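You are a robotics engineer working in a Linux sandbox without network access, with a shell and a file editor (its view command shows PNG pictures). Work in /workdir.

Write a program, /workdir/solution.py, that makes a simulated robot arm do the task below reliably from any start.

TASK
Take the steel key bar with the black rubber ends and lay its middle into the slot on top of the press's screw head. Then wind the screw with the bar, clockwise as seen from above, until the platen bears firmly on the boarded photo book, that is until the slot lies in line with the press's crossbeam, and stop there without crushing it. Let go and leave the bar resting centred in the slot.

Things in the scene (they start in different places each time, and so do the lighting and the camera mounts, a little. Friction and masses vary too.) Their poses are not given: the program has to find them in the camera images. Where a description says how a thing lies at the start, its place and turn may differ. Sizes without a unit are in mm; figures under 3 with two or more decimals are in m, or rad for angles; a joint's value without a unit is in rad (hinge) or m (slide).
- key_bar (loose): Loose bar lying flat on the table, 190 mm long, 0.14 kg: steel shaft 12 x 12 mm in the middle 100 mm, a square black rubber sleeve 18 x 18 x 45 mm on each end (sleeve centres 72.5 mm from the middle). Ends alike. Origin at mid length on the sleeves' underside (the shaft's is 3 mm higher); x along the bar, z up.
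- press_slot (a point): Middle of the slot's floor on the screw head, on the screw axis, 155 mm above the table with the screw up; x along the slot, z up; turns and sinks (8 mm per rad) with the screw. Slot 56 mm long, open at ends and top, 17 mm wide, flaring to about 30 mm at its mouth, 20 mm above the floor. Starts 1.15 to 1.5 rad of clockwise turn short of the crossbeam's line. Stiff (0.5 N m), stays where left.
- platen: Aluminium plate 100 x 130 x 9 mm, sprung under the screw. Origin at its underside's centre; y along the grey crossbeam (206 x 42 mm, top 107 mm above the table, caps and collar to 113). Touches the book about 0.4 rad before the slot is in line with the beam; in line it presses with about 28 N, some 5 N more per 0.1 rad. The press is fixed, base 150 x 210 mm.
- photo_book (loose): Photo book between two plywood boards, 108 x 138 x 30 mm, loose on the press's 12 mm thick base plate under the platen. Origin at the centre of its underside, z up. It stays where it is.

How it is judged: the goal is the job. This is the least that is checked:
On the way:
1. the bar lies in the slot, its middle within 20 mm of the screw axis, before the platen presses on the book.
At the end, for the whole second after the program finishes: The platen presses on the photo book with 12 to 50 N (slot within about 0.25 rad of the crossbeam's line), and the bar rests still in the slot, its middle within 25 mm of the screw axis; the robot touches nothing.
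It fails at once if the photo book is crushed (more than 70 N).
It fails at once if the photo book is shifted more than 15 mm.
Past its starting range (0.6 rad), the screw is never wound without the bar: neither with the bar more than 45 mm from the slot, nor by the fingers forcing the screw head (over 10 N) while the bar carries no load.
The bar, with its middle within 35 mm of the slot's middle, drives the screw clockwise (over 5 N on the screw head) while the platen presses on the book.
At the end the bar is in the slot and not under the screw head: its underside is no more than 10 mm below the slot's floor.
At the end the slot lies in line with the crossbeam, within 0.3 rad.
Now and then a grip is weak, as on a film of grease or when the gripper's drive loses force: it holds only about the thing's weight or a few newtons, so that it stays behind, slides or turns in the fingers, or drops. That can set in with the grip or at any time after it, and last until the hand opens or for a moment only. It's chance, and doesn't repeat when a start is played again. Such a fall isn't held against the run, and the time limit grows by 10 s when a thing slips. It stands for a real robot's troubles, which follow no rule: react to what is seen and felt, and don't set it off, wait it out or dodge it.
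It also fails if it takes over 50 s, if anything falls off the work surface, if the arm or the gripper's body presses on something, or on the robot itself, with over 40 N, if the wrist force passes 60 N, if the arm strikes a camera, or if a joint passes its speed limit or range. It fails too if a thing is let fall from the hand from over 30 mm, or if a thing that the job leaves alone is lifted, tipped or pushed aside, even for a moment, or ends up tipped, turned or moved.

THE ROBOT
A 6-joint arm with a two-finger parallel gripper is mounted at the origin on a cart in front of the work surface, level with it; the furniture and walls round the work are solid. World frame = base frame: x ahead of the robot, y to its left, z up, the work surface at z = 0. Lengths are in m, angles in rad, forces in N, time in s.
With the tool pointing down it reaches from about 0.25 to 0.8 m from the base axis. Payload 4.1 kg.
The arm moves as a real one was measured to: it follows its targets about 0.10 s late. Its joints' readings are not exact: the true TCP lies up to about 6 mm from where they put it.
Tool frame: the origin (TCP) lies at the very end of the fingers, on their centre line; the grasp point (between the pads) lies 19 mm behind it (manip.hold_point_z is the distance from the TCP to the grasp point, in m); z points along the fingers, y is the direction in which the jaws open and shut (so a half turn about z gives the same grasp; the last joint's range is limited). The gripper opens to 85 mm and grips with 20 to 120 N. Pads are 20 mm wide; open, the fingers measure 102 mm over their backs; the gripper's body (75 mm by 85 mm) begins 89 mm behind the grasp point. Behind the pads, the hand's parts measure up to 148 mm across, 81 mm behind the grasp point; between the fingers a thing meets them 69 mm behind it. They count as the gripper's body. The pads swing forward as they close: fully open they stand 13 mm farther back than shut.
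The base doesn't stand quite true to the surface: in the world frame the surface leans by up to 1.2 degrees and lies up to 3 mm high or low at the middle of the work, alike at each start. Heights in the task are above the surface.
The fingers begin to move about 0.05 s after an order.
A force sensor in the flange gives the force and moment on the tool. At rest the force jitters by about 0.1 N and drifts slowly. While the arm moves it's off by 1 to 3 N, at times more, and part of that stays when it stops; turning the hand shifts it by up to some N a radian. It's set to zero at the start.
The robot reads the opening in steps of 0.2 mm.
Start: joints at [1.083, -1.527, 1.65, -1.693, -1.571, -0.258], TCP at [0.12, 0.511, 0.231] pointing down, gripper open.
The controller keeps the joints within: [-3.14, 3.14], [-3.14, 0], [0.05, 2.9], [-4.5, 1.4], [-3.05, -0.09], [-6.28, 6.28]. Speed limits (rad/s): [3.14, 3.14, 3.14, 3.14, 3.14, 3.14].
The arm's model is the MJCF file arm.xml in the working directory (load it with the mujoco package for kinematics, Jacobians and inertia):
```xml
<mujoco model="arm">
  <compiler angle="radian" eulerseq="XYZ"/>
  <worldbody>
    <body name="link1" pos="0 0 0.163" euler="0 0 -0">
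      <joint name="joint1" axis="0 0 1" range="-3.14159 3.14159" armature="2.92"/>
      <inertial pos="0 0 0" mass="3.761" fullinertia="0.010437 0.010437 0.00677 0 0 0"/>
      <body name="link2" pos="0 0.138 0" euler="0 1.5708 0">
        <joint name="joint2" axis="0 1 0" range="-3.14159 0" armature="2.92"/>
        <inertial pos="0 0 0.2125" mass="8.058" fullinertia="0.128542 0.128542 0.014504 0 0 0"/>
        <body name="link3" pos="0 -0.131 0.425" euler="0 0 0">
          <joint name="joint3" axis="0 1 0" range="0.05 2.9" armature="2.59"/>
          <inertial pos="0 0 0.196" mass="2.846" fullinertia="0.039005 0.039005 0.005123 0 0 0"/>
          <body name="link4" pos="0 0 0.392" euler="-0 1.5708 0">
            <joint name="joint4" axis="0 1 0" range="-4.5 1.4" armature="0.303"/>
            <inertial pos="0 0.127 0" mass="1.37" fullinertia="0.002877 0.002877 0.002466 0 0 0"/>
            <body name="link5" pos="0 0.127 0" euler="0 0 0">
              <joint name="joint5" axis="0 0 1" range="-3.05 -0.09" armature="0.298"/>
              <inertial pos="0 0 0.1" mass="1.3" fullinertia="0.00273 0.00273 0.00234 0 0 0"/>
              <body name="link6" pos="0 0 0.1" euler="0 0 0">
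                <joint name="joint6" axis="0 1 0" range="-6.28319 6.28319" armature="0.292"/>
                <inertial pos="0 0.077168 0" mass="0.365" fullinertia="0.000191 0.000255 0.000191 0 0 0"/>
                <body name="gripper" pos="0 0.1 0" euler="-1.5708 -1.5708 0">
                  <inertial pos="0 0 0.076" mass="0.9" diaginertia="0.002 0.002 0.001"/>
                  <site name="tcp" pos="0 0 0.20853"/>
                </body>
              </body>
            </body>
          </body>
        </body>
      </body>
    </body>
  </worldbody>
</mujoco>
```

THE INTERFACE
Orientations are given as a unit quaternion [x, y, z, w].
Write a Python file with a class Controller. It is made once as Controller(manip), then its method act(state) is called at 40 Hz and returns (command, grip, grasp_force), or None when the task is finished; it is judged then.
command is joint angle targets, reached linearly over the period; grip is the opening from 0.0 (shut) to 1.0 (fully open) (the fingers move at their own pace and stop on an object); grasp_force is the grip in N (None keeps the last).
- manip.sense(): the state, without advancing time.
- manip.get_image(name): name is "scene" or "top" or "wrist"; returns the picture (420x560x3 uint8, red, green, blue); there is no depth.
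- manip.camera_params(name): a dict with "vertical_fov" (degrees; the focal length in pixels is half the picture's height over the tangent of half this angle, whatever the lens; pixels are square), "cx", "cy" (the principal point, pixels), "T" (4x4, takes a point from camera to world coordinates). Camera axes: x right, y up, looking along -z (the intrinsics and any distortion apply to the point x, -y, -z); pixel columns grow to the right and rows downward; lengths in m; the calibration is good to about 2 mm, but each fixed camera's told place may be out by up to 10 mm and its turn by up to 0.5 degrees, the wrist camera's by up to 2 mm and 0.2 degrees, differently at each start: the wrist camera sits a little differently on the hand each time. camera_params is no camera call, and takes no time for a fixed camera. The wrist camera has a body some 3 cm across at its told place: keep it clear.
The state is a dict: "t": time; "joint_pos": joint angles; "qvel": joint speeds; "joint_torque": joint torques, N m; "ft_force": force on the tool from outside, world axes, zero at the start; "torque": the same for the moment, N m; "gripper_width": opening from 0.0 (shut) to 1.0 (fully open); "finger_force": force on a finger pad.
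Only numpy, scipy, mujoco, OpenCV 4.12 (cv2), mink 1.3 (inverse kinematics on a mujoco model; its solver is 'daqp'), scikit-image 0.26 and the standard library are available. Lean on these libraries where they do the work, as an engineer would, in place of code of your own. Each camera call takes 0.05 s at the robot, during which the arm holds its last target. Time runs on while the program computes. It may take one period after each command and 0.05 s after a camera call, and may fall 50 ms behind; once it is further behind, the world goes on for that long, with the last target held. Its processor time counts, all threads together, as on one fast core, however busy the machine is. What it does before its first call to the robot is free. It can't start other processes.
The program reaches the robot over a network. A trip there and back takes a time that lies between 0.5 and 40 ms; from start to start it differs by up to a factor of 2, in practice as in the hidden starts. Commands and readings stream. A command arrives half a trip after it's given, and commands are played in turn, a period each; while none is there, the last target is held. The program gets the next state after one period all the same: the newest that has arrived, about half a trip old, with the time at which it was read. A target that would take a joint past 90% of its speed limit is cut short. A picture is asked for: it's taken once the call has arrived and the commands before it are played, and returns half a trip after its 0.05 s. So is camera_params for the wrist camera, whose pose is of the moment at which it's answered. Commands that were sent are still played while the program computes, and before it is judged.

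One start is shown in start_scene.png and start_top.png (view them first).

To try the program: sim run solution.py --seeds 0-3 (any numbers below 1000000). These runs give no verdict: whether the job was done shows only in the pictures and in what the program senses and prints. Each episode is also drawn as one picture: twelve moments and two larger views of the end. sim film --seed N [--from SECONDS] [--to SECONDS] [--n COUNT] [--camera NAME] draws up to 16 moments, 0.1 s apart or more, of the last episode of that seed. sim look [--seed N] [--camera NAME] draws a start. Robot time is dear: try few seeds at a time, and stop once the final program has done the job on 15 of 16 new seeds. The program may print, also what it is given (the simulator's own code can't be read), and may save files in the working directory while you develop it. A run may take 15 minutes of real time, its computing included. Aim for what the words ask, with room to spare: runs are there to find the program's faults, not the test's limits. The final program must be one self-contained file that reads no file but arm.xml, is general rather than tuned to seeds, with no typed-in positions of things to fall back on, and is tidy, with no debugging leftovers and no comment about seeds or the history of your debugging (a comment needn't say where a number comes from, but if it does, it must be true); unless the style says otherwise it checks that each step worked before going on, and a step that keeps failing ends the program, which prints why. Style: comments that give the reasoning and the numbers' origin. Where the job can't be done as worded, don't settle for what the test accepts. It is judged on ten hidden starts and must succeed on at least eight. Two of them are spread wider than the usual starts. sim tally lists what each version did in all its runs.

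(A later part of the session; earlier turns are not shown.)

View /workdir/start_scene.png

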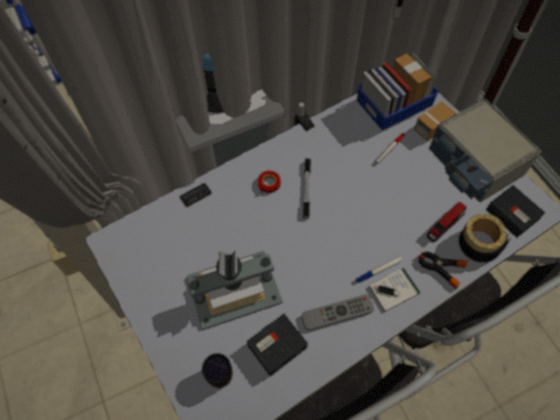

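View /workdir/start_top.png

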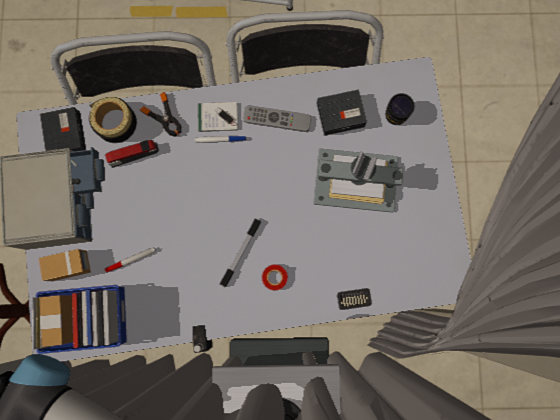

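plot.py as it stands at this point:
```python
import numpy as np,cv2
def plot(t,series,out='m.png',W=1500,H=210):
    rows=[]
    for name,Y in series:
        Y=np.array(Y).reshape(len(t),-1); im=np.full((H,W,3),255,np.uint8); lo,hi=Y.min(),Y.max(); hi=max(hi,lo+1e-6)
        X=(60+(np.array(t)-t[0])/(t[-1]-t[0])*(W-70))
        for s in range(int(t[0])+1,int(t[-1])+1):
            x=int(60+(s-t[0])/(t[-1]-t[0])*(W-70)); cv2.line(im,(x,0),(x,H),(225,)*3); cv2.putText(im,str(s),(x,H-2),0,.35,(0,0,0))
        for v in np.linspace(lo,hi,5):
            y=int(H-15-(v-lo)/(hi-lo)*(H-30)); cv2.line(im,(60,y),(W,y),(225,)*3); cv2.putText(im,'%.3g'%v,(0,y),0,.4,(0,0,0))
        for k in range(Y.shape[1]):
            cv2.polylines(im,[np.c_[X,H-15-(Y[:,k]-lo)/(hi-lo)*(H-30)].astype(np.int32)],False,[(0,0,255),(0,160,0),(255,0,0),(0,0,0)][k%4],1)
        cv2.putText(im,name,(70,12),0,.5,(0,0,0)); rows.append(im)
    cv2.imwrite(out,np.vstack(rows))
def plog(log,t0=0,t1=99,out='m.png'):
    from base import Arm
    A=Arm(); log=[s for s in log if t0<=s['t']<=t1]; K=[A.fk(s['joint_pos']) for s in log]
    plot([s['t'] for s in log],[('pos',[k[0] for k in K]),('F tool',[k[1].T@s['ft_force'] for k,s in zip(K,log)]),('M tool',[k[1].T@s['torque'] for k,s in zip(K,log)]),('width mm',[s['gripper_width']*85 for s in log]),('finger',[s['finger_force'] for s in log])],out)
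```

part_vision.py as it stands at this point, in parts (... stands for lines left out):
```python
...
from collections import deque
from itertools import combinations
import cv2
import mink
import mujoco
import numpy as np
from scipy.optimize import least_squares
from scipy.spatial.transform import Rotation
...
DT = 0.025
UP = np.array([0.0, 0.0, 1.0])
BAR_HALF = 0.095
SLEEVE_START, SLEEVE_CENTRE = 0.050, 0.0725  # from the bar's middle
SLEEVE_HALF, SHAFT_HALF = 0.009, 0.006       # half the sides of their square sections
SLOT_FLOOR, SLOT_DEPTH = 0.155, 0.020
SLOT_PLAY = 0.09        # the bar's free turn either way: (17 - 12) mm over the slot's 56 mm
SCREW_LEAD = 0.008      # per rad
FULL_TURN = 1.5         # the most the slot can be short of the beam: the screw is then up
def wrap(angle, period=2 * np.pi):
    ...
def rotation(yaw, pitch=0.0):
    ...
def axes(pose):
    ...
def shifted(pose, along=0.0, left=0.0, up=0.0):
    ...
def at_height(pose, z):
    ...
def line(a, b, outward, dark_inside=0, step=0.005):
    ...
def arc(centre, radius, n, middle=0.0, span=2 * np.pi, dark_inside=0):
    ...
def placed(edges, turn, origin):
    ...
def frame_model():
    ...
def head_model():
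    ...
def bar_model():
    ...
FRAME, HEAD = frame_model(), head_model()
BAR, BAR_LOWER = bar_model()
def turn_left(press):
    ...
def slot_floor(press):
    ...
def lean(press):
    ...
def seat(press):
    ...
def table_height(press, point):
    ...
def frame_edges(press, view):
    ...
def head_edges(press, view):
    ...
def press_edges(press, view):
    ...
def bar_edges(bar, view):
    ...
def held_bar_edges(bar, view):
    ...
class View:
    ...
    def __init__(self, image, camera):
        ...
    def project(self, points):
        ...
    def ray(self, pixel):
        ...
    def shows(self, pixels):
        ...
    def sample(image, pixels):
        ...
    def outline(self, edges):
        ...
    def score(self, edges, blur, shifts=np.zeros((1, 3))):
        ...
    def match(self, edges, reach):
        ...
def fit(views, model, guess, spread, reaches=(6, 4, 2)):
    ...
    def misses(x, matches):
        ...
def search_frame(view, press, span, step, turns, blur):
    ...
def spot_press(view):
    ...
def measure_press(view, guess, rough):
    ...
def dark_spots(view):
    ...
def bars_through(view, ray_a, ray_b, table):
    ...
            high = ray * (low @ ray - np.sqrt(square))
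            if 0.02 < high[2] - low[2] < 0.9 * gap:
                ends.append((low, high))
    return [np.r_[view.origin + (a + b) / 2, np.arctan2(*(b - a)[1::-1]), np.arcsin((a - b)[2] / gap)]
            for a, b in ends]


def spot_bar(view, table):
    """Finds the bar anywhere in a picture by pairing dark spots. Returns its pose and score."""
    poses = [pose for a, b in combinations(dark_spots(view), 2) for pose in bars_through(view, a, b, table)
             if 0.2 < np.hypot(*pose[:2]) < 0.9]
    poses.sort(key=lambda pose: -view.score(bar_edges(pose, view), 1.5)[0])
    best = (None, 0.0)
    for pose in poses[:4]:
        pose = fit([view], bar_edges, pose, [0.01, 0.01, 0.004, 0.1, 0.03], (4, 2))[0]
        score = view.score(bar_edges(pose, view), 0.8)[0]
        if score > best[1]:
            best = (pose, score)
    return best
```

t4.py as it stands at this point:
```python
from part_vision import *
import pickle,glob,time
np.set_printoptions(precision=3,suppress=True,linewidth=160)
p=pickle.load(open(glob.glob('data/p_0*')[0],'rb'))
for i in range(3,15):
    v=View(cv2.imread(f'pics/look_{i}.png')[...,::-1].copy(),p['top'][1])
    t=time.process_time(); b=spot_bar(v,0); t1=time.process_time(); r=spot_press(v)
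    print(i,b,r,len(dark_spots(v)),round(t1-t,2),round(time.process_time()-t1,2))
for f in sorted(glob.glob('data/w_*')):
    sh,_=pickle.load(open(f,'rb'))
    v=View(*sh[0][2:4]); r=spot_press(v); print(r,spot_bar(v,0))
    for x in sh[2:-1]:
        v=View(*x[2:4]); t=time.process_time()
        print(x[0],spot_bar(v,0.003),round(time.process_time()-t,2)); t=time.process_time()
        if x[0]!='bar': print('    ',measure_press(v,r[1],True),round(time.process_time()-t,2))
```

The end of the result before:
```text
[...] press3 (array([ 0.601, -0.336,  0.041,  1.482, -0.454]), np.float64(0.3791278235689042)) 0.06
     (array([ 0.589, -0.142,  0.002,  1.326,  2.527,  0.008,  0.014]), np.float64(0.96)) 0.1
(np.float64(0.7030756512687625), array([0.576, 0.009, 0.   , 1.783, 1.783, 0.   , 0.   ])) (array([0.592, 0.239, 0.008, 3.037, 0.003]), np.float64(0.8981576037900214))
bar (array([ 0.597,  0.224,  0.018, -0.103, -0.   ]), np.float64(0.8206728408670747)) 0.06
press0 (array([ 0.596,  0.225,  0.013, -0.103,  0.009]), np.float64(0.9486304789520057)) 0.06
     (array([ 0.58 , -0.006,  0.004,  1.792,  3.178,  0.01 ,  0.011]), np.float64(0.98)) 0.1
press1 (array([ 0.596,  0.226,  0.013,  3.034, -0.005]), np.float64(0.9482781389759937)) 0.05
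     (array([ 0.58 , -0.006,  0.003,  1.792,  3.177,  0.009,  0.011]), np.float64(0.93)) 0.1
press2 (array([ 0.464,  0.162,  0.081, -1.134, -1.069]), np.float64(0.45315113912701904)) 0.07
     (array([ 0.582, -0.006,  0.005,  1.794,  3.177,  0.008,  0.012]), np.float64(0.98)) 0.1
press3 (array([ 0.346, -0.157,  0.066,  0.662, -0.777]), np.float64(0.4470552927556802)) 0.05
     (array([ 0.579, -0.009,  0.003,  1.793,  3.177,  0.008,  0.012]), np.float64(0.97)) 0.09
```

```bash
cd /workdir; python - <<'E'
s=open('part_vision.py').read()
i=s.index('def spot_bar')
s=s[:i]+'''def bar_score(view, bar, blur):
    """The edges' score, cut down unless each sleeve is darker all over than the shaft and than
    what lies beside it and beyond it. Pens and the spines of books fail that."""
    def shade(along, left):
        points = np.array([(a, b, SHAFT_HALF) for a in along for b in left]) @ axes(bar).T + bar[:3]
        return np.median(view.sample(view.grey, view.project(points)[None]))

    shaft = shade(np.linspace(-0.04, 0.04, 7), [0])
    contrasts = []
    for end in (-1, 1):
        stations = end * np.array([0.058, SLEEVE_CENTRE, 0.087])
        rubber = max(shade([station], [-0.003, 0, 0.003]) for station in stations)
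        around = [shaft, shade(stations, [-0.016, -0.024]), shade(stations, [0.016, 0.024]),
                  shade([end * 0.103, end * 0.11], [-0.005, 0.005])]
        contrasts += [np.clip((other - rubber) / 0.4, 0.3, 1.0) for other in around]
    return view.score(bar_edges(bar, view), blur)[0] * np.sqrt(np.prod(contrasts))


def spot_bar(view, table, flat=False):
    """Finds the bar anywhere in a picture by pairing dark spots. Returns its pose and score."""
    poses = [pose for a, b in combinations(dark_spots(view), 2) for pose in bars_through(view, a, b, table)
             if 0.2 < np.hypot(*pose[:2]) < 0.9 and not (flat and pose[2] > table + 2 * SLEEVE_HALF)]
    poses.sort(key=lambda pose: -view.score(bar_edges(pose, view), 1.5)[0])
    poses = sorted(poses[:40], key=lambda pose: -bar_score(view, pose, 1.5))
    poses = [fit([view], bar_edges, pose, [0.01, 0.01, 0.004, 0.1, 0.03], (4, 2))[0] for pose in poses[:4]]
    return max(((pose, bar_score(view, pose, 0.8)) for pose in poses), key=lambda c: c[1], default=(None, 0.0))
'''
open('part_vision.py','w').write(s)
E
sed -i 's/b=spot_bar(v,0);/b=spot_bar(v,0,True);/; s/print(i,b,r,/print(i,b,spot_bar(v,0),/' t4.py; python t4.py | grep -v '^     '
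```

```text
3 (array([ 0.446,  0.165,  0.001,  2.919, -0.004]), np.float64(0.8398503757426957)) (array([ 0.446,  0.165,  0.001,  2.919, -0.004]), np.float64(0.8398503757426957)) 92 0.12 0.6
4 (array([ 0.564,  0.15 ,  0.009, -3.139, -0.021]), np.float64(0.7357283901714574)) (array([ 0.564,  0.15 ,  0.009, -3.139, -0.021]), np.float64(0.7357283901714574)) 85 0.12 0.63
5 (array([ 0.588,  0.199,  0.008, -1.816,  0.   ]), np.float64(0.7588114979861575)) (array([ 0.588,  0.199,  0.008, -1.816,  0.   ]), np.float64(0.7588114979861575)) 88 0.12 0.61
6 (array([ 0.488,  0.166, -0.002,  2.903, -0.005]), np.float64(0.7977835609530693)) (array([ 0.488,  0.166, -0.002,  2.903, -0.005]), np.float64(0.7977835609530693)) 96 0.13 0.65
7 (array([0.461, 0.096, 0.001, 2.354, 0.001]), np.float64(0.7622111144648376)) (array([ 0.458,  0.095,  0.024,  2.384, -0.224]), np.float64(0.7685442426152531)) 78 0.11 0.61
8 (array([0.579, 0.215, 0.009, 2.958, 0.002]), np.float64(0.8722480077405853)) (array([ 0.578,  0.211,  0.028, -0.238, -0.265]), np.float64(0.8782730732935338)) 103 0.14 0.66
9 (array([ 0.43 ,  0.216,  0.007, -2.596, -0.001]), np.float64(0.7934834757223627)) (array([ 0.43 ,  0.216,  0.007, -2.596, -0.001]), np.float64(0.7934834757223627)) 90 0.12 0.63
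10 (array([ 0.549,  0.112,  0.006, -1.864, -0.005]), np.float64(0.6808325827241665)) (array([ 0.549,  0.112,  0.006, -1.864, -0.005]), np.float64(0.6808325827241665)) 86 0.12 0.63
11 (array([ 0.626,  0.182,  0.002,  1.942, -0.001]), np.float64(0.8960992996386933)) (array([ 0.626,  0.182,  0.002,  1.942, -0.001]), np.float64(0.8960992996386933)) 73 0.1 0.59
12 (array([ 0.602,  0.195,  0.008,  1.947, -0.006]), np.float64(0.6909062472836299)) (array([ 0.598,  0.192,  0.027,  2.012, -0.27 ]), np.float64(0.7030596365634506)) 82 0.11 0.61
13 (array([0.58 , 0.32 , 0.007, 1.751, 0.002]), np.float64(0.7953597737353872)) (array([0.58 , 0.32 , 0.007, 1.751, 0.002]), np.float64(0.7953597737353872)) 91 0.13 0.65
14 (array([0.597, 0.129, 0.008, 2.079, 0.001]), np.float64(0.7453175593548618)) (array([0.597, 0.129, 0.008, 2.079, 0.001]), np.float64(0.7453175593548618)) 75 0.11 0.59
(np.float64(0.6536967542694303), array([ 0.623, -0.105,  0.   ,  1.34 ,  1.34 ,  0.   ,  0.   ])) (array([0.472, 0.171, 0.009, 2.909, 0.003]), np.float64(0.8375456993418022))
bar (array([ 0.46 ,  0.163,  0.015,  2.91 , -0.02 ]), np.float64(0.7970289931263342)) 0.07
press0 (array([ 0.404, -0.133,  0.062,  0.267, -0.724]), np.float64(0.21915361294925056)) 0.09
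press1 (array([ 0.406, -0.119,  0.062,  0.26 , -0.822]), np.float64(0.12303498133854562)) 0.09
press2 (array([ 0.739, -0.188,  0.055,  2.104, -0.784]), np.float64(0.10895457263431313)) 0.1
press3 (array([ 0.601, -0.258,  0.056,  1.712, -0.576]), np.float64(0.26726524906899485)) 0.11
(np.float64(0.6811388503361298), array([ 0.598, -0.14 ,  0.   ,  1.309,  1.309,  0.   ,  0.   ])) (array([ 0.553,  0.111,  0.008, -2.944,  0.003]), np.float64(0.7213495987316129))
bar (array([ 0.544,  0.108,  0.014, -2.939, -0.009]), np.float64(0.8273825329655038)) 0.07
press0 (array([ 0.542,  0.113,  0.012, -2.931, -0.014]), np.float64(0.7076010199618652)) 0.08
press1 (array([ 0.379, -0.137,  0.062,  0.194, -0.803]), np.float64(0.05958698107075138)) 0.08
press2 (array([ 0.545,  0.107,  0.019,  0.092, -0.14 ]), np.float64(0.7476448698166948)) 0.09
press3 (array([ 0.585, -0.349,  0.065,  1.748, -0.813]), np.float64(0.09009032174551553)) 0.08
(np.float64(0.7030756512687625), array([0.576, 0.009, 0.   , 1.783, 1.783, 0.   , 0.   ])) (array([0.592, 0.239, 0.008, 3.037, 0.003]), np.float64(0.8981576037900214))
bar (array([ 0.597,  0.224,  0.018, -0.103, -0.   ]), np.float64(0.8206728408670747)) 0.09
press0 (array([ 0.596,  0.225,  0.013, -0.103,  0.009]), np.float64(0.9486304789520057)) 0.09
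press1 (array([ 0.596,  0.226,  0.013,  3.034, -0.005]), np.float64(0.5193933469871604)) 0.07
press2 (array([ 0.489,  0.188,  0.064, -0.399, -0.869]), np.float64(0.16294659483699236)) 0.09
press3 (array([ 0.639, -0.178,  0.066,  2.184, -0.864]), np.float64(0.09355917417414072)) 0.08
```

```bash
cd /workdir; python - <<'E'
s=open('part_vision.py').read()
s=s.replace('''    return max(((pose, bar_score(view, pose, 0.8)) for pose in poses), key=lambda c: c[1], default=(None, 0.0))
''','''    # One picture tells little of a tilt, so a tilted pose has to fit clearly better than a level one.
    scored = [(pose, bar_score(view, pose, 0.8) * (1.0 if abs(pose[4]) < 0.1 else 0.88)) for pose in poses]
    return max(scored, key=lambda c: c[1], default=(None, 0.0))
''')
s+='''

def bar_in_hand(hand, hold):
    """A hold is [grip to the bar's middle, left, up, yaw, pitch], relative to the hand; the bar
    pitches about the place where the pads pinch it."""
    pinch = shifted(hand, 0.0, hold[1], hold[2])
    return shifted(pinch + [0, 0, 0, hold[3], hold[4]], hold[0])


def measure_hold(view, hand, expected):
    """How the bar sits in the fingers, with the picture's score. Between flat pads it can only
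    slide and pitch, so those two are searched; the rest takes up the camera's mounting error."""
    def edges(hold, view):
        return held_bar_edges(bar_in_hand(hand, hold), view)

    def refined(guess):
        hold = fit([view], edges, guess, [0.005, 0.002, 0.001, 0.004, 0.05])[0]
        return hold, view.score(edges(hold, view), 0.8)[0]

    holds = [np.r_[SLEEVE_CENTRE + slide, expected[1:4], pitch]
             for slide in np.arange(-0.02, 0.03, 0.004) for pitch in np.arange(0.0, 1.9, 0.1)]
    holds.sort(key=lambda hold: -view.score(edges(hold, view), 2.5)[0])
    kept, other = refined(expected), refined(holds[0])
    return other if other[1] > kept[1] + 0.05 else kept


def clutter_near(view, point):
    """The share of the table within the hand's half width of the point that isn't bare, counting
    nearer things more. Bare is the commonest colour on a wider patch."""
    grid = np.stack(np.meshgrid(*[np.linspace(-0.15, 0.15, 61)] * 2, [0.0]), -1)[:, :, 0]
    colours = view.sample(view.image, view.project(point + grid)).astype(float)
    unlike = np.abs(colours - np.median(colours, axis=(0, 1))).max(2) > 25
    return np.average(unlike, weights=np.maximum(0.075 - np.linalg.norm(grid, axis=2), 0))
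'''
open('part_vision.py','w').write(s)
E
cat > part_ctrl.py <<'E'


# ---------------------------------------------------------------------------------------- robot

STROKE = 0.085
OPEN = 0.048            # 15 mm either side of a sleeve, yet narrow enough to fit beside clutter
FIRM, LIGHT = 110.0, 20.0
GRIP_AT = 0.066         # from the bar's middle: the pads are all on the rubber, with a short lever
TIP_BELOW_AXIS = 0.005  # leaves 4 mm between the fingertips and the table
CARRY_HEIGHT = 0.225    # a bar that swings down (161 mm) still clears the book and the platen
FINGERS_DOWN = np.diag([1.0, -1.0, -1.0])

MAX_TRIES = 5
BAR_SEEN = 0.42         # measured scores: the bar over 0.5, other things under 0.3
HEAD_SEEN = 0.55        # share of the head's edges that must fit
IN_LINE = 0.07          # the platen's force is then within 4 N of its nominal 28 N
CENTRED = 0.008


class Setback(Exception):
    """A step went wrong in a way that a new grip can put right."""


class Abort(Exception):
    """The job can't go on."""


class Arm:
    """Kinematics between joint angles and hand poses."""

    def __init__(self):
        self.configuration = mink.Configuration(mujoco.MjModel.from_xml_path("arm.xml"))
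        self.task = mink.FrameTask("tcp", "site", position_cost=1.0, orientation_cost=0.3)

    def pose(self, joints):
        self.configuration.update(joints)
        tcp = self.configuration.get_transform_frame_to_world("tcp", "site")
        along = tcp.rotation().as_matrix()[:, 0]
        return np.r_[tcp.translation(), np.arctan2(along[1], along[0]), -np.arcsin(along[2])]

    def joints(self, pose, near):
        self.configuration.update(near)
        self.task.set_target(mink.SE3.from_rotation_and_translation(
            mink.SO3.from_matrix(axes(pose) @ FINGERS_DOWN), pose[:3]))
        for _ in range(8):
            velocity = mink.solve_ik(self.configuration, [self.task], DT, "daqp", damping=1e-6)
            self.configuration.integrate_inplace(velocity, DT)
            if np.abs(self.task.compute_error(self.configuration)).max() < 5e-5:
                return self.configuration.q
        raise Abort(f"the hand can't reach {np.round(pose, 3)}")


def ease(fraction):
    """The minimum-jerk profile; its top speed is 1.875 times its mean."""
    return fraction ** 3 * (10 - 15 * fraction + 6 * fraction ** 2)


def reversed_bar(bar):
    return np.r_[bar[:3], bar[3] + np.pi, -bar[4]]


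def hand_for(bar):
    """The hand's pose for a grip on the sleeve at the bar's -x end."""
    return shifted(bar, -GRIP_AT, 0.0, -TIP_BELOW_AXIS)


def press_clearance(press, hand):
    """The gap between the open hand and the press, the hand taken as a set of balls and the press
    as boxes: base, book with platen, beam with its columns, and head."""
    balls = np.array([(0, side * left, up, radius) for side in (-1, 1) for left, up, radius in
                      [(0.028, 0.012, 0.011), (0.032, 0.035, 0.014), (0.038, 0.07, 0.022),
                       (0.045, 0.1, 0.025), (0.0, 0.15, 0.045)]] + [(0.075, -0.023, 0.188, 0.02)])
    points = np.abs((balls[:, :3] @ axes(hand).T + hand[:3] - press[:3]) @ rotation(press[3]))
    boxes = np.array([(0.105, 0.075, 0.012), (0.072, 0.058, 0.06), (0.103, 0.021, 0.113),
                      (0.03, 0.03, SLOT_FLOOR + SLOT_DEPTH)])
    gaps = np.linalg.norm(np.maximum(points[:, None] - boxes, 0), axis=2)
    return (gaps - balls[:, 3:]).min()


class Controller:
    """The job is written as a generator that yields one command per period."""

    def __init__(self, manip):
        self.manip = manip
        self.arm = Arm()
        self.opening, self.force = STROKE, FIRM
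        self.wrenches = deque(maxlen=8)
        self.state = None
        self.joints = self.hand = None  # as last commanded
        self.press = None
        self.hold = None                # how the bar sits in the fingers; see bar_in_hand
        self.home = None                # where the bar lay at the start: a place known to be free
        self.top = None
        self.steps = self.job()

    def act(self, state):
        self.state = state
        self.wrenches.append(np.r_[state["ft_force"], state["torque"]])
        try:
            return next(self.steps, None)
        except Abort as reason:
            self.say(f"gave up: {reason}")
            return None

    def say(self, text):
        print(f"{self.state['t']:5.1f} s  {text}")

    # ---- sensing

    def wrench(self, samples=2):
        """Force and moment. Their zero wanders, so only changes over a short move mean anything."""
        return np.mean(list(self.wrenches)[-samples:], axis=0)

    def width(self):
        return self.state["gripper_width"] * STROKE

    def look(self):
        """A wrist picture, once the arm, which runs 0.1 s late, has come to rest."""
        yield from self.wait(0.2)
        return View(self.manip.get_image("wrist"), self.manip.camera_params("wrist"))

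    def look_from_top(self):
        return View(self.manip.get_image("top"), self.manip.camera_params("top"))

    # ---- moving

    def command(self, hand):
        self.hand = np.array(hand, float)
        self.joints = self.arm.joints(self.hand, self.joints)
        return self.joints, self.opening / STROKE, self.force

    def wait(self, seconds):
        for _ in range(round(seconds / DT)):
            yield self.joints, self.opening / STROKE, self.force

    def move(self, goal, speed=0.3, limit=12.0, stop=None):
        """A straight move at the given mean speed. Returns False if it was cut short, by `stop` or
        by a force over `limit`; the limit grows by the sensor's drift with turning (measured: 5 N/rad)."""
        start, zero = self.hand, self.wrench(4)
        distance, turn = np.linalg.norm((goal - start)[:3]), np.linalg.norm((goal - start)[3:])
        # The second term keeps short moves gentle, the third the wrist well under its 3.14 rad/s.
        count = int(max(distance / speed, 1.9 * np.sqrt(distance), 0.25 + turn / 1.3) / DT)
        for i in range(1, count + 1):
            share = ease(i / count)
            yield self.command(start + share * (goal - start))
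            if np.linalg.norm((self.wrench() - zero)[:3]) > limit + 6.0 * turn * share:
                yield from self.back_off(start)
                return False
            if stop and stop(self.wrench() - zero):
                yield from self.coast(share, count, i, start, goal)
                return False
        return True

    def coast(self, share, count, i, start, goal):
        """Brings a move to rest within a few periods."""
        step = (share - ease((i - 1) / count)) * (goal - start)
        for part in (0.75, 0.5, 0.25):
            yield self.command(self.hand + part * step)

    def back_off(self, towards):
        """After a knock: returns to where the arm really is, and 4 mm further back."""
        start = self.hand
        back = np.linalg.norm(self.arm.pose(self.state["joint_pos"])[:3] - start[:3]) + 0.004
        share = min(1.0, back / (np.linalg.norm((towards - start)[:3]) + 1e-9))
        for part in np.linspace(0.25, 1.0, 4):
            yield self.command(start + part * share * (towards - start))
        yield from self.wait(0.2)

    def go(self, goal, **options):
        if not (yield from self.move(goal, **options)):
            raise Setback("a move was blocked")

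    def travel(self, goal):
        """With an empty hand: up first, if need be, so as to pass over the press."""
        if self.hand[2] < CARRY_HEIGHT - 0.03 and np.linalg.norm((goal - self.hand)[:2]) > 0.02:
            yield from self.go(at_height(self.hand, CARRY_HEIGHT - 0.02))
        yield from self.go(goal, speed=0.38)

    def near_yaw(self, pose, period=2 * np.pi):
        """The pose with the equivalent yaw nearest to the hand's."""
        return np.r_[pose[:3], self.hand[3] + wrap(pose[3] - self.hand[3], period), pose[4]]

    def set_fingers(self, opening):
        """Orders an opening and waits until the fingers stand still."""
        self.opening = opening
        yield from self.wait(0.2)
        for _ in range(20):
            before = self.width()
            yield from self.wait(0.075)
            if abs(self.width() - before) < 0.0004:
                break

    def has_sleeve(self):
        return abs(self.width() - 2 * SLEEVE_HALF) < 0.004

    def let_go(self):
        yield from self.set_fingers(OPEN)
        self.hold = None

    # ---- the job

    def job(self):
        self.joints = np.array(self.state["joint_pos"])
        self.hand = self.arm.pose(self.joints)
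        try:
            bar = yield from self.survey()
        except Setback as reason:
            raise Abort(reason) from None
        for _ in range(MAX_TRIES):
            try:
                if bar is None:
                    bar = yield from self.find_bar()
                yield from self.pick(bar)
                yield from self.carry()
                yield from self.insert()
                yield from self.wind()
                yield from self.let_go()
                yield from self.inspect()
                return
            except Setback as reason:
                self.say(f"setback: {reason}")
                bar = None
                yield from self.put_down()
        raise Abort(f"{MAX_TRIES} tries failed")

    def survey(self):
        """Finds both things from above and measures the press from close by. Returns the bar."""
        self.top = self.look_from_top()
        score, press = spot_press(self.top)
        bar, bar_seen = spot_bar(self.top, 0.0, flat=True)
        if score < 0.35:
            raise Abort("the press is not to be seen")
        # Of the slot's two directions, take the one that keeps the hand on the robot's side.
        ahead = np.arctan2(press[1], press[0])
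        press[3] = ahead + wrap(press[3] + FULL_TURN / 2 + 0.4 - ahead, np.pi) - FULL_TURN / 2 - 0.4
        press[4] = press[3] + 1.33  # the middle of its starting range
        self.opening = OPEN
        # The path bulges upward at once, because the hand starts above tall things.
        yield from self.go(self.hand + [0.02, 0, 0.05, 0, 0])
        for side in (0.0, 0.04, -0.04):  # another standpoint moves the arm's shadow
            yield from self.travel(at_height(shifted(seat(press), -0.05, side), CARRY_HEIGHT))
            self.press, quality = measure_press((yield from self.look()), press, rough=True)
            if quality > HEAD_SEEN and 0.9 < turn_left(self.press) < 1.7:
                self.say(f"press at {np.round(self.press[:3], 3)}, {turn_left(self.press):.2f} rad to wind")
                return bar if bar_seen > BAR_SEEN else None
        raise Abort("the slot can't be made out")

    def find_bar(self):
        """Looks for a bar that is no longer held: below the hand, then from high up, and last with
        the top camera, the arm swung out of its way."""
        table = self.press[2]
        here = np.r_[self.hand[:4], 0.0]
        for height in (max(here[2] + 0.1, CARRY_HEIGHT), 0.42):
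            yield from self.go(at_height(here, height))
            bar, score = spot_bar((yield from self.look()), table)
            if score > BAR_SEEN:
                return bar
        for side in (1, -1):
            yield from self.go(np.r_[0.2, side * 0.42, 0.35, side * 1.0, 0.0], speed=0.38)
            yield from self.wait(0.15)
            bar, score = spot_bar(self.look_from_top(), table)
            if score > BAR_SEEN:
                return bar
        raise Abort("the bar is not to be seen")

    def better_end(self, bar):
        """The bar turned so that its -x end is the one with more room for the hand, or else the
        one that needs less turning on the way to the slot."""
        def cost(end):
            hand = hand_for(end)
            crowding = max(0.02 - press_clearance(self.press, hand), 0.0) * 100
            if end[2] < 0.05:
                crowding += 4 * clutter_near(self.top, np.r_[shifted(end, -BAR_HALF)[:2], 0.0])
            return crowding + 2 * end[4] + 0.1 * abs(end[3] - self.press[4])

        ends = [bar.copy(), reversed_bar(bar)]
        for end in ends:
            end[3] = self.press[4] + wrap(end[3] - self.press[4])
        return min(ends, key=cost)

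    def facing(self, bar, like):
        """The same bar, described from the same end and with the same count of turns as `like`."""
        bar = bar.copy() if np.cos(bar[3] - like[3]) > 0 else reversed_bar(bar)
        bar[3] = like[3] + wrap(bar[3] - like[3])
        return bar

    def pick(self, rough):
        """Measures the bar from two heights, grips a sleeve and lifts it a little."""
        rough = self.better_end(rough)
        above = np.r_[rough[:2], max(CARRY_HEIGHT - 0.02, rough[2] + 0.11), rough[3], 0.0]
        yield from self.travel(shifted(above, -0.04))
        first = yield from self.look()
        bar, score = spot_bar(first, table_height(self.press, rough))
        if score < BAR_SEEN or np.linalg.norm((bar - rough)[:2]) > 0.08:
            raise Setback("the bar isn't where it seemed to be")
        bar = self.facing(bar, rough)
        if abs(bar[4]) > 0.15 or bar[2] > 0.04:  # not on the table: now its true place decides
            bar = self.better_end(bar)
            if abs(bar[3] - self.hand[3]) > 1:
                yield from self.go(np.r_[self.hand[:3], bar[3], 0.0])
        yield from self.go(shifted(hand_for(bar), up=0.075))
        bar, quality = fit([first, (yield from self.look())], bar_edges, bar,
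                           [0.005, 0.005, 0.005, 0.05, 0.05], (8, 4, 2))
        if quality < 0.45:
            raise Setback("the two pictures of the bar disagree")
        lying = table_height(self.press, bar) + SLEEVE_HALF
        if abs(bar[4]) < 0.05 and abs(bar[2] - lying) < 0.008:
            bar[2], bar[4] = (bar[2] + lying) / 2, 0.0
        if self.home is None:
            self.home = bar
        self.say(f"bar at {np.round(bar, 3)}")

        hand = hand_for(bar)
        self.force = FIRM
        yield from self.go(shifted(hand, up=0.025), limit=8.0)
        yield from self.go(hand, speed=0.045, limit=8.0)
        yield from self.set_fingers(0.0)
        if not self.has_sleeve():
            raise Setback(f"the fingers shut to {self.width() * 1000:.0f} mm, not on a sleeve")
        self.hold = np.array([GRIP_AT, 0.0, TIP_BELOW_AXIS, 0.0, 0.0])
        yield from self.go(self.hand + [0, 0, 0.03, 0, 0])
        yield from self.check_hold()

    def check_hold(self):
        """Measures the bar in the fingers and requires it to be level. Returns the picture."""
        view = yield from self.look()
        if self.width() < SHAFT_HALF:
            self.hold = None
            raise Setback("the bar dropped")
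        self.hold, score = measure_hold(view, self.hand, self.hold)
        self.say(f"hold {np.round(self.hold, 4)} {score:.2f}")
        if score < 0.3 or abs(self.hold[4]) > 0.07 or not 0.055 < self.hold[0] < 0.085:
            raise Setback(f"the bar moved in the fingers (pitch {self.hold[4]:.2f} rad)")
        return view

    def over_seat(self, height):
        """The hand's pose that holds the bar this far above its seat. Bar and press are measured
        with the same camera, so the camera's mounting error cancels."""
        bar = self.near_yaw(seat(self.press), np.pi)
        return shifted(bar, -self.hold[0], -self.hold[1], height - self.hold[2])

    def carry(self):
        """Brings the bar to just above the slot's mouth."""
        def trouble(change):  # lost, or swung down and caught on the press
            return not self.has_sleeve() or abs(change[5]) > 0.35

        if np.linalg.norm((bar_in_hand(self.hand, self.hold) - seat(self.press))[:2]) > 0.03:
            yield from self.move(at_height(self.hand, self.press[2] + CARRY_HEIGHT), stop=trouble)
            yield from self.check_hold()
            goal = shifted(seat(self.press), -self.hold[0], -self.hold[1])
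            arrived = yield from self.move(at_height(goal, self.hand[2]), stop=trouble)
            yield from self.check_hold()
            if not arrived:
                raise Setback("the bar caught on something")
        yield from self.move(self.over_seat(SLOT_DEPTH + 0.008), limit=8.0)
        view = yield from self.check_hold()
        # Seen again from here, the press carries the same errors of the arm as the bar does.
        press, quality = measure_press(view, self.press, rough=False)
        self.say(f"press again {np.round(press - self.press, 4)} {quality:.2f}")
        if quality > HEAD_SEEN:
            self.press = press

    def insert(self):
        """Lowers the bar until it touches the slot's floor. The contact is some 66 mm from the
        fingers, so the moments show it better than the forces: a side push steers the hand, and
        an upward one halts it."""
        yield from self.go(self.over_seat(SLOT_DEPTH - 0.002), limit=8.0)
        yield from self.wait(0.1)
        zero, floor = self.wrench(4), self.over_seat(0.0)[2]
        left = axes(self.hand)[:, 1]
        for _ in range(int(4.0 / DT)):
            change = self.wrench() - zero
            height = self.hand[2] - floor
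            touching = -change[3:] @ left > 0.12 or change[2] > 5.0
            if touching and height < 0.004 or height < -0.004:
                break
            sink = -0.003 if touching else 0.02 if height > 0.006 else 0.008
            velocity = np.clip(0.03 * change[5], -0.006, 0.006) * left - sink * UP
            yield self.command(self.hand + np.r_[velocity * DT, 0, 0])
        else:
            raise Setback("the bar won't go down into the slot")
        self.say(f"floor {touching} {height:.4f}")
        if not touching:
            raise Setback("the bar didn't meet the slot's floor firmly")
        # Back by the arm's lag and a little more, so that the bar doesn't rub on the floor.
        yield from self.move(self.hand + [0, 0, 0.002, 0, 0])
        yield from self.wait(0.1)

    def turn_screw(self, angle, zero):
        """Turns the held bar clockwise about the screw, sinking with it. If the hand circles the
        wrong point, one end of the slot takes all the load and twists the bar in the fingers;
        the hand gives way to that twist, which draws its circle on to the screw's axis."""
        count = int((0.35 + abs(angle) / 0.55) / DT)
        for i in range(count):
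            step = angle * (ease((i + 1) / count) - ease(i / count))
            change = self.wrench() - zero
            if not self.has_sleeve():
                raise Setback("the grip gave way while winding")
            # Winding takes 0.75 N m at most: 27 N if it all goes through one end of the slot.
            if np.linalg.norm(change[:3]) > 40.0:
                raise Setback("the screw binds")
            pivot = shifted(self.hand, self.hold[0], np.clip(0.004 * change[5], -0.004, 0.004) * DT)
            yield self.command(shifted(pivot + [0, 0, -SCREW_LEAD * step, -step, 0], -self.hold[0]))
        yield from self.wait(0.1)

    def wind(self):
        """Winds most of the way, sees where the slot has got to, and winds the rest."""
        zero = self.wrench(4)
        angle = turn_left(self.press) + SLOT_PLAY - 0.2
        for _ in range(4):
            if angle > 0:
                yield from self.turn_screw(angle, zero)
            slack = SLOT_PLAY if angle <= 0 else 0.0
            view = yield from self.look()
            press, quality = measure_press(view, self.press, rough=False)
            self.say(f"wound {np.round(press - self.press, 4)} {quality:.2f} left {turn_left(press):.3f} lag {wrap(press[4]-self.hand[3], np.pi):.3f}")
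            if quality < HEAD_SEEN or abs(wrap(press[4] - self.hand[3], np.pi)) > 3 * SLOT_PLAY:
                raise Setback("the slot isn't following the bar")
            self.press = press
            if turn_left(press) < IN_LINE / 2:
                break
            angle = turn_left(press) + slack
        # Back to the middle of the play, so that the bar is free of load when the fingers open.
        yield from self.turn_screw(-max(wrap(self.press[4] - self.hand[3], np.pi), 0.0), zero)

    def inspect(self):
        """From above, with the hand clear: the slot must be in line and the bar centred in it."""
        yield from self.go(shifted(self.hand, 0.02, 0.0, 0.09))
        view = yield from self.look()
        press, quality = measure_press(view, self.press, rough=False)
        if quality > HEAD_SEEN:
            self.press = press
        rest = self.near_yaw(seat(self.press), np.pi)
        bar, bar_quality = fit([view], bar_edges, rest, [0.005, 0.005, 0.003, 0.05, 0.02], (10, 6, 4, 2))
        along, left, up = (bar - rest)[:3] @ axes(rest)
        self.say(f"slot {turn_left(self.press):+.3f} rad from the beam; bar {along * 1000:+.1f} mm along, "
                 f"{left * 1000:+.1f} mm across and {up * 1000:+.1f} mm above its seat {quality:.2f} {bar_quality:.2f} {bar_score(view, bar, 0.8):.2f}")
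        if bar_quality < 0.45 or abs(along) > CENTRED or abs(left) > 0.004 or up > 0.008:
            raise Setback("the bar isn't centred in the slot")
        if turn_left(self.press) > IN_LINE:
            raise Setback("the slot is short of the beam")
        if turn_left(self.press) < -0.25:
            raise Abort("the screw went too far")
        self.say("done")

    # ---- recovery

    def put_down(self):
        """Empties the hand without letting the bar fall: into the slot if it is over it, else on
        to the table."""
        if self.hold is not None and self.width() > SHAFT_HALF:
            self.force = LIGHT  # lets the bar pivot level as it lands
            seated = self.over_seat(0.0)
            if np.linalg.norm((seated - self.hand)[:2]) < 0.012 and self.hold[4] < 0.8:
                yield from self.move(at_height(self.hand, min(seated[2], self.hand[2])), speed=0.04)
            else:
                yield from self.lay_on_table()
        yield from self.let_go()
        yield from self.move(shifted(self.hand, up=0.03), limit=20.0)

    def lay_on_table(self):
        """Stands the bar's low end on the table at its first place, then draws the hand back and
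        down along an arc about that end until the bar lies flat."""
        flat = hand_for(self.facing(self.home, self.hand))
        if np.linalg.norm((flat - self.hand)[:2]) > 0.02:
            yield from self.move(at_height(self.hand, max(self.hand[2], self.press[2] + CARRY_HEIGHT)))
        reach = self.hold[0] + BAR_HALF

        def on_arc(pitch):
            return shifted(flat, reach * (1 - np.cos(pitch)), 0.0, reach * np.sin(pitch))

        pitch = np.clip(self.hold[4], 0.0, np.pi / 2)
        yield from self.move(at_height(on_arc(pitch), self.hand[2]), speed=0.2)
        yield from self.move(at_height(self.hand, min(self.hand[2], on_arc(pitch)[2] + 0.015)), limit=6.0)
        yield from self.move(on_arc(pitch) - [0, 0, 0.003, 0, 0], speed=0.03, limit=4.0)
        zero = self.wrench(4)
        for _ in range(int(4.0 / DT)):
            pitch = max(pitch - 0.9 * DT, 0.0)
            goal = on_arc(pitch)
            push = (self.wrench() - zero)[2]
            sink = 0.16 * np.clip(1 - push / 6.0, -0.1, 1.0)  # yields while the table pushes back
            yield self.command(at_height(goal, max(min(goal[2], self.hand[2]), self.hand[2] - sink * DT)))
            if pitch == 0.0 and self.hand[2] < flat[2] + 0.002:
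                break
        yield from self.wait(0.1)
E
cat > part_dev.py <<'E'


import pickle,os,sys
_C=Controller
class _M:
    def __init__(s,m,c): s.m=m; s.c=c; s.shots=[]
    def get_image(s,n):
        s.im=s.m.get_image(n); return s.im
    def camera_params(s,n):
        p=s.m.camera_params(n); s.shots.append((s.c.state['t'],n,s.im,p,s.c.hand,s.c.hold,s.c.press)); return p
class Controller(_C):
    def __init__(s,manip):
        np.set_printoptions(suppress=True,linewidth=200)
        s.log=[]; super().__init__(_M(manip,s)); s.name=None
    def act(s,st):
        s.log.append(dict(st,hand=s.hand)); 
        try: r=super().act(st)
        except Exception: s.dump(); raise
        if r is None or (st['t']>49 and s.name is None): s.dump()
        return r
    def dump(s):
        s.name='data/r_%d.pkl'%os.getpid(); pickle.dump((s.manip.shots,s.log),open(s.name,'wb')); print(s.name)
E
cat > mk.sh <<'E'
cat part_vision.py part_ctrl.py > solution.py; cat solution.py part_dev.py > dev.py
E
sh mk.sh; sim run dev.py --seeds 0-1
```

```text
seed 0: ran (28.37 s, 1.46 s of it while the program computed)
  peaks (forces smoothed over 0.04 s; joint_speed as a share of its limit): {'wrist_N': 22.67, 'joint_speed': 0.57}
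  printed:
      3.3 s  press at [ 0.588 -0.14   0.002], 1.20 rad to wind
      5.5 s  bar at [0.544 0.108 0.015 0.203 0.   ]
      7.0 s  setback: the fingers shut to 10 mm, not on a sleeve
     10.4 s  bar at [0.544 0.108 0.015 0.205 0.   ]
     11.8 s  setback: the fingers shut to 9 mm, not on a sleeve
     15.2 s  bar at [0.544 0.108 0.014 0.208 0.   ]
     16.7 s  setback: the fingers shut to 10 mm, not on a sleeve
     20.1 s  bar at [0.544 0.107 0.014 0.21  0.   ]
     21.5 s  setback: the fingers shut to 10 mm, not on a sleeve
     24.9 s  bar at [0.544 0.107 0.015 0.211 0.   ]
     26.3 s  setback: the fingers shut to 10 mm, not on a sleeve
     27.1 s  gave up: 5 tries failed
    data/r_1367.pkl
seed 1: ran (28.57 s, 1.76 s of it while the program computed)
  peaks (forces smoothed over 0.04 s; joint_speed as a share of its limit): {'wrist_N': 16.14, 'joint_speed': 0.54}
  printed:
      3.0 s  press at [ 0.58  -0.006  0.003], 1.39 rad to wind
      5.3 s  bar at [ 0.597  0.224  0.016 -0.105  0.   ]
      6.7 s  setback: the fingers shut to 10 mm, not on a sleeve
     10.2 s  bar at [ 0.597  0.224  0.016 -0.109  0.   ]
     11.7 s  setback: the fingers shut to 10 mm, not on a sleeve
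     15.2 s  bar at [ 0.598  0.225  0.016 -0.112  0.   ]
     16.6 s  setback: the fingers shut to 10 mm, not on a sleeve
     20.1 s  bar at [ 0.598  0.226  0.016 -0.116  0.   ]
     21.6 s  setback: the fingers shut to 10 mm, not on a sleeve
     25.0 s  bar at [ 0.598  0.226  0.016 -0.119  0.   ]
     26.5 s  setback: the fingers shut to 10 mm, not on a sleeve
     27.3 s  gave up: 5 tries failed
    data/r_1368.pkl
seed 0 drawn, picture: /workdir/pics/film_7_0.png
seed 1 drawn, picture: /workdir/pics/film_7_1.png
2 run
```

```bash
cd /workdir; python -c "
from plot import *
import pickle
plog(pickle.load(open('data/r_1367.pkl','rb'))[1],4,9)"; sim film --seed 0 --from 6.2 --to 7.2 --n 6 --camera wrist
```

View /workdir/m.png

```text
picture: /workdir/pics/part_0_0.png
```

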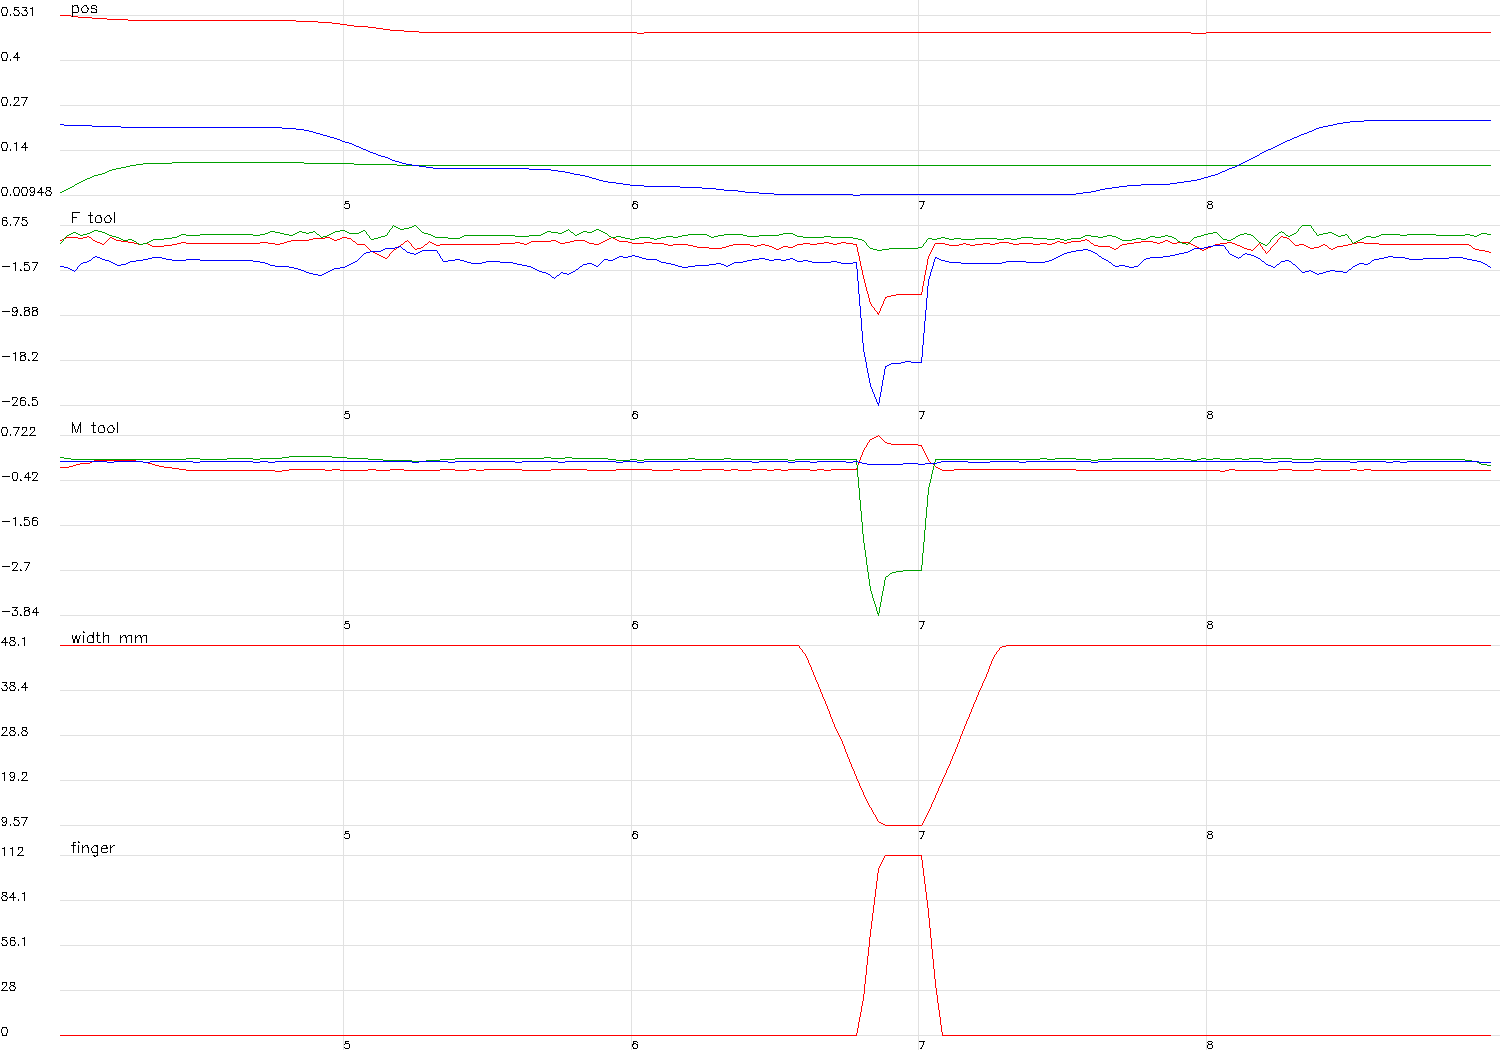

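View /workdir/pics/part_0_0.png

```bash
cd /workdir; python -c "
import pickle
for s in pickle.load(open('data/r_1367.pkl','rb'))[1]:
  if 6.7<s['t']<7.15: print(round(s['t'],3),round(s['gripper_width']*85,1),round(s['finger_force'],1),s['ft_force'].round(1))"
```

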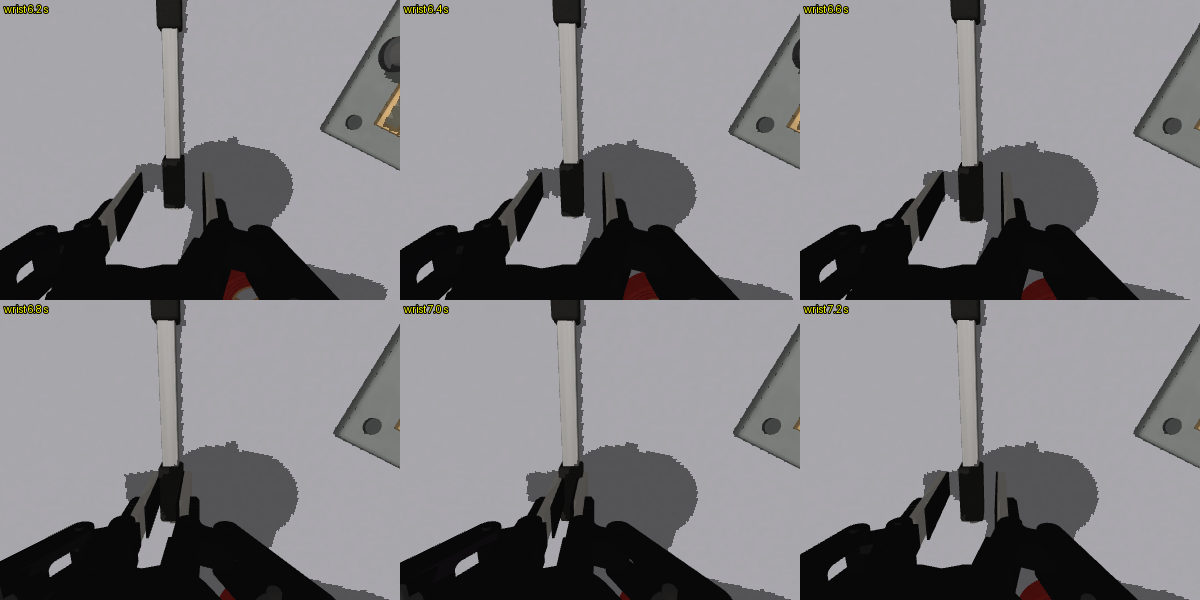

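```text
6.708 30.9 0.0 [ 4.  -3.6  0. ]
6.733 27.3 0.0 [ 4.3 -3.7  0.3]
6.758 23.4 0.0 [ 4.1 -3.7  0.3]
6.783 19.7 0.0 [ 4.  -3.5  0.3]
6.808 16.2 22.8 [-2.1 -4.3 16.2]
6.833 13.3 63.7 [-7.1 -3.9 22.9]
6.858 10.3 102.8 [-9.2 -4.  26.5]
6.883 9.6 112.1 [-6.  -3.5 19.3]
6.908 9.6 111.7 [-5.7 -3.6 18.8]
6.933 9.6 111.7 [-5.4 -3.6 18.8]
6.958 9.6 111.7 [-5.5 -3.6 18.5]
6.983 9.6 111.7 [-5.5 -3.6 18.6]
7.008 9.6 111.7 [-5.4 -3.8 18.7]
7.033 12.2 76.4 [ 1.8 -4.   3.4]
7.058 15.7 31.2 [ 4.  -3.4 -0.8]
7.083 19.1 0.0 [ 4.2 -3.7 -0.2]
7.108 22.8 0.0 [ 3.8 -3.3  0.1]
7.133 26.5 0.0 [ 3.8 -3.5  0.2]
```

```bash
cd /workdir; python - <<'E'
s=open('part_ctrl.py').read()
s=s.replace("FIRM, LIGHT = 110.0, 20.0","FIRM, LIGHT = 80.0, 20.0\nSQUEEZE = 75e-6         # measured: how far the opening shrinks per N as the pads sink into the rubber")
s=s.replace('''        return abs(self.width() - 2 * SLEEVE_HALF) < 0.004
''','''        return abs(self.thickness() - 2 * SLEEVE_HALF) < 0.004
''')
s=s.replace('''    def look(self):''','''    def thickness(self):
        """Of what is between the pads, unsqueezed."""
        return self.width() + SQUEEZE * self.state["finger_force"]

    def look(self):''')
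s=s.replace("if self.width() < SHAFT_HALF:","if self.width() < 0.004:").replace("self.width() > SHAFT_HALF:","self.width() > 0.004:")
s=s.replace("touching = -change[3:] @ left > 0.12","touching = abs(change[3:] @ left) > 0.12")
open('part_ctrl.py','w').write(s)
E
sh mk.sh; sim run dev.py --seeds 0-1
```

```text
seed 0: ran (35.65 s, 1.37 s of it while the program computed)
  peaks (forces smoothed over 0.04 s; joint_speed as a share of its limit): {'wrist_N': 42.9, 'joint_speed': 0.57}
  printed:
      3.3 s  press at [ 0.588 -0.14   0.002], 1.20 rad to wind
      5.5 s  bar at [0.544 0.108 0.015 0.203 0.   ]
      7.3 s  setback: a move was blocked
     11.8 s  bar at [0.544 0.108 0.014 0.205 0.   ]
     13.6 s  setback: a move was blocked
     18.0 s  bar at [0.544 0.108 0.014 0.203 0.   ]
     19.9 s  setback: a move was blocked
     24.5 s  bar at [0.543 0.107 0.015 0.202 0.   ]
     26.3 s  setback: a move was blocked
     30.7 s  bar at [0.544 0.107 0.014 0.203 0.   ]
     32.6 s  setback: a move was blocked
     34.4 s  gave up: 5 tries failed
    data/r_1479.pkl
seed 1: ran (35.92 s, 1.71 s of it while the program computed)
  peaks (forces smoothed over 0.04 s; joint_speed as a share of its limit): {'wrist_N': 34.08, 'joint_speed': 0.54}
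  printed:
      2.9 s  press at [ 0.58  -0.006  0.003], 1.39 rad to wind
      5.2 s  bar at [ 0.597  0.224  0.016 -0.105  0.   ]
      7.1 s  setback: a move was blocked
     11.7 s  bar at [ 0.597  0.224  0.016 -0.106  0.   ]
     13.6 s  setback: a move was blocked
     18.1 s  bar at [ 0.597  0.225  0.016 -0.104  0.   ]
     20.0 s  setback: a move was blocked
     24.5 s  bar at [ 0.597  0.225  0.016 -0.106  0.   ]
     26.4 s  setback: a move was blocked
     30.9 s  bar at [ 0.597  0.225  0.016 -0.105  0.   ]
     32.8 s  setback: a move was blocked
     34.6 s  gave up: 5 tries failed
    data/r_1478.pkl
seed 0 drawn, picture: /workdir/pics/film_9_0.png
seed 1 drawn, picture: /workdir/pics/film_9_1.png
2 run
```

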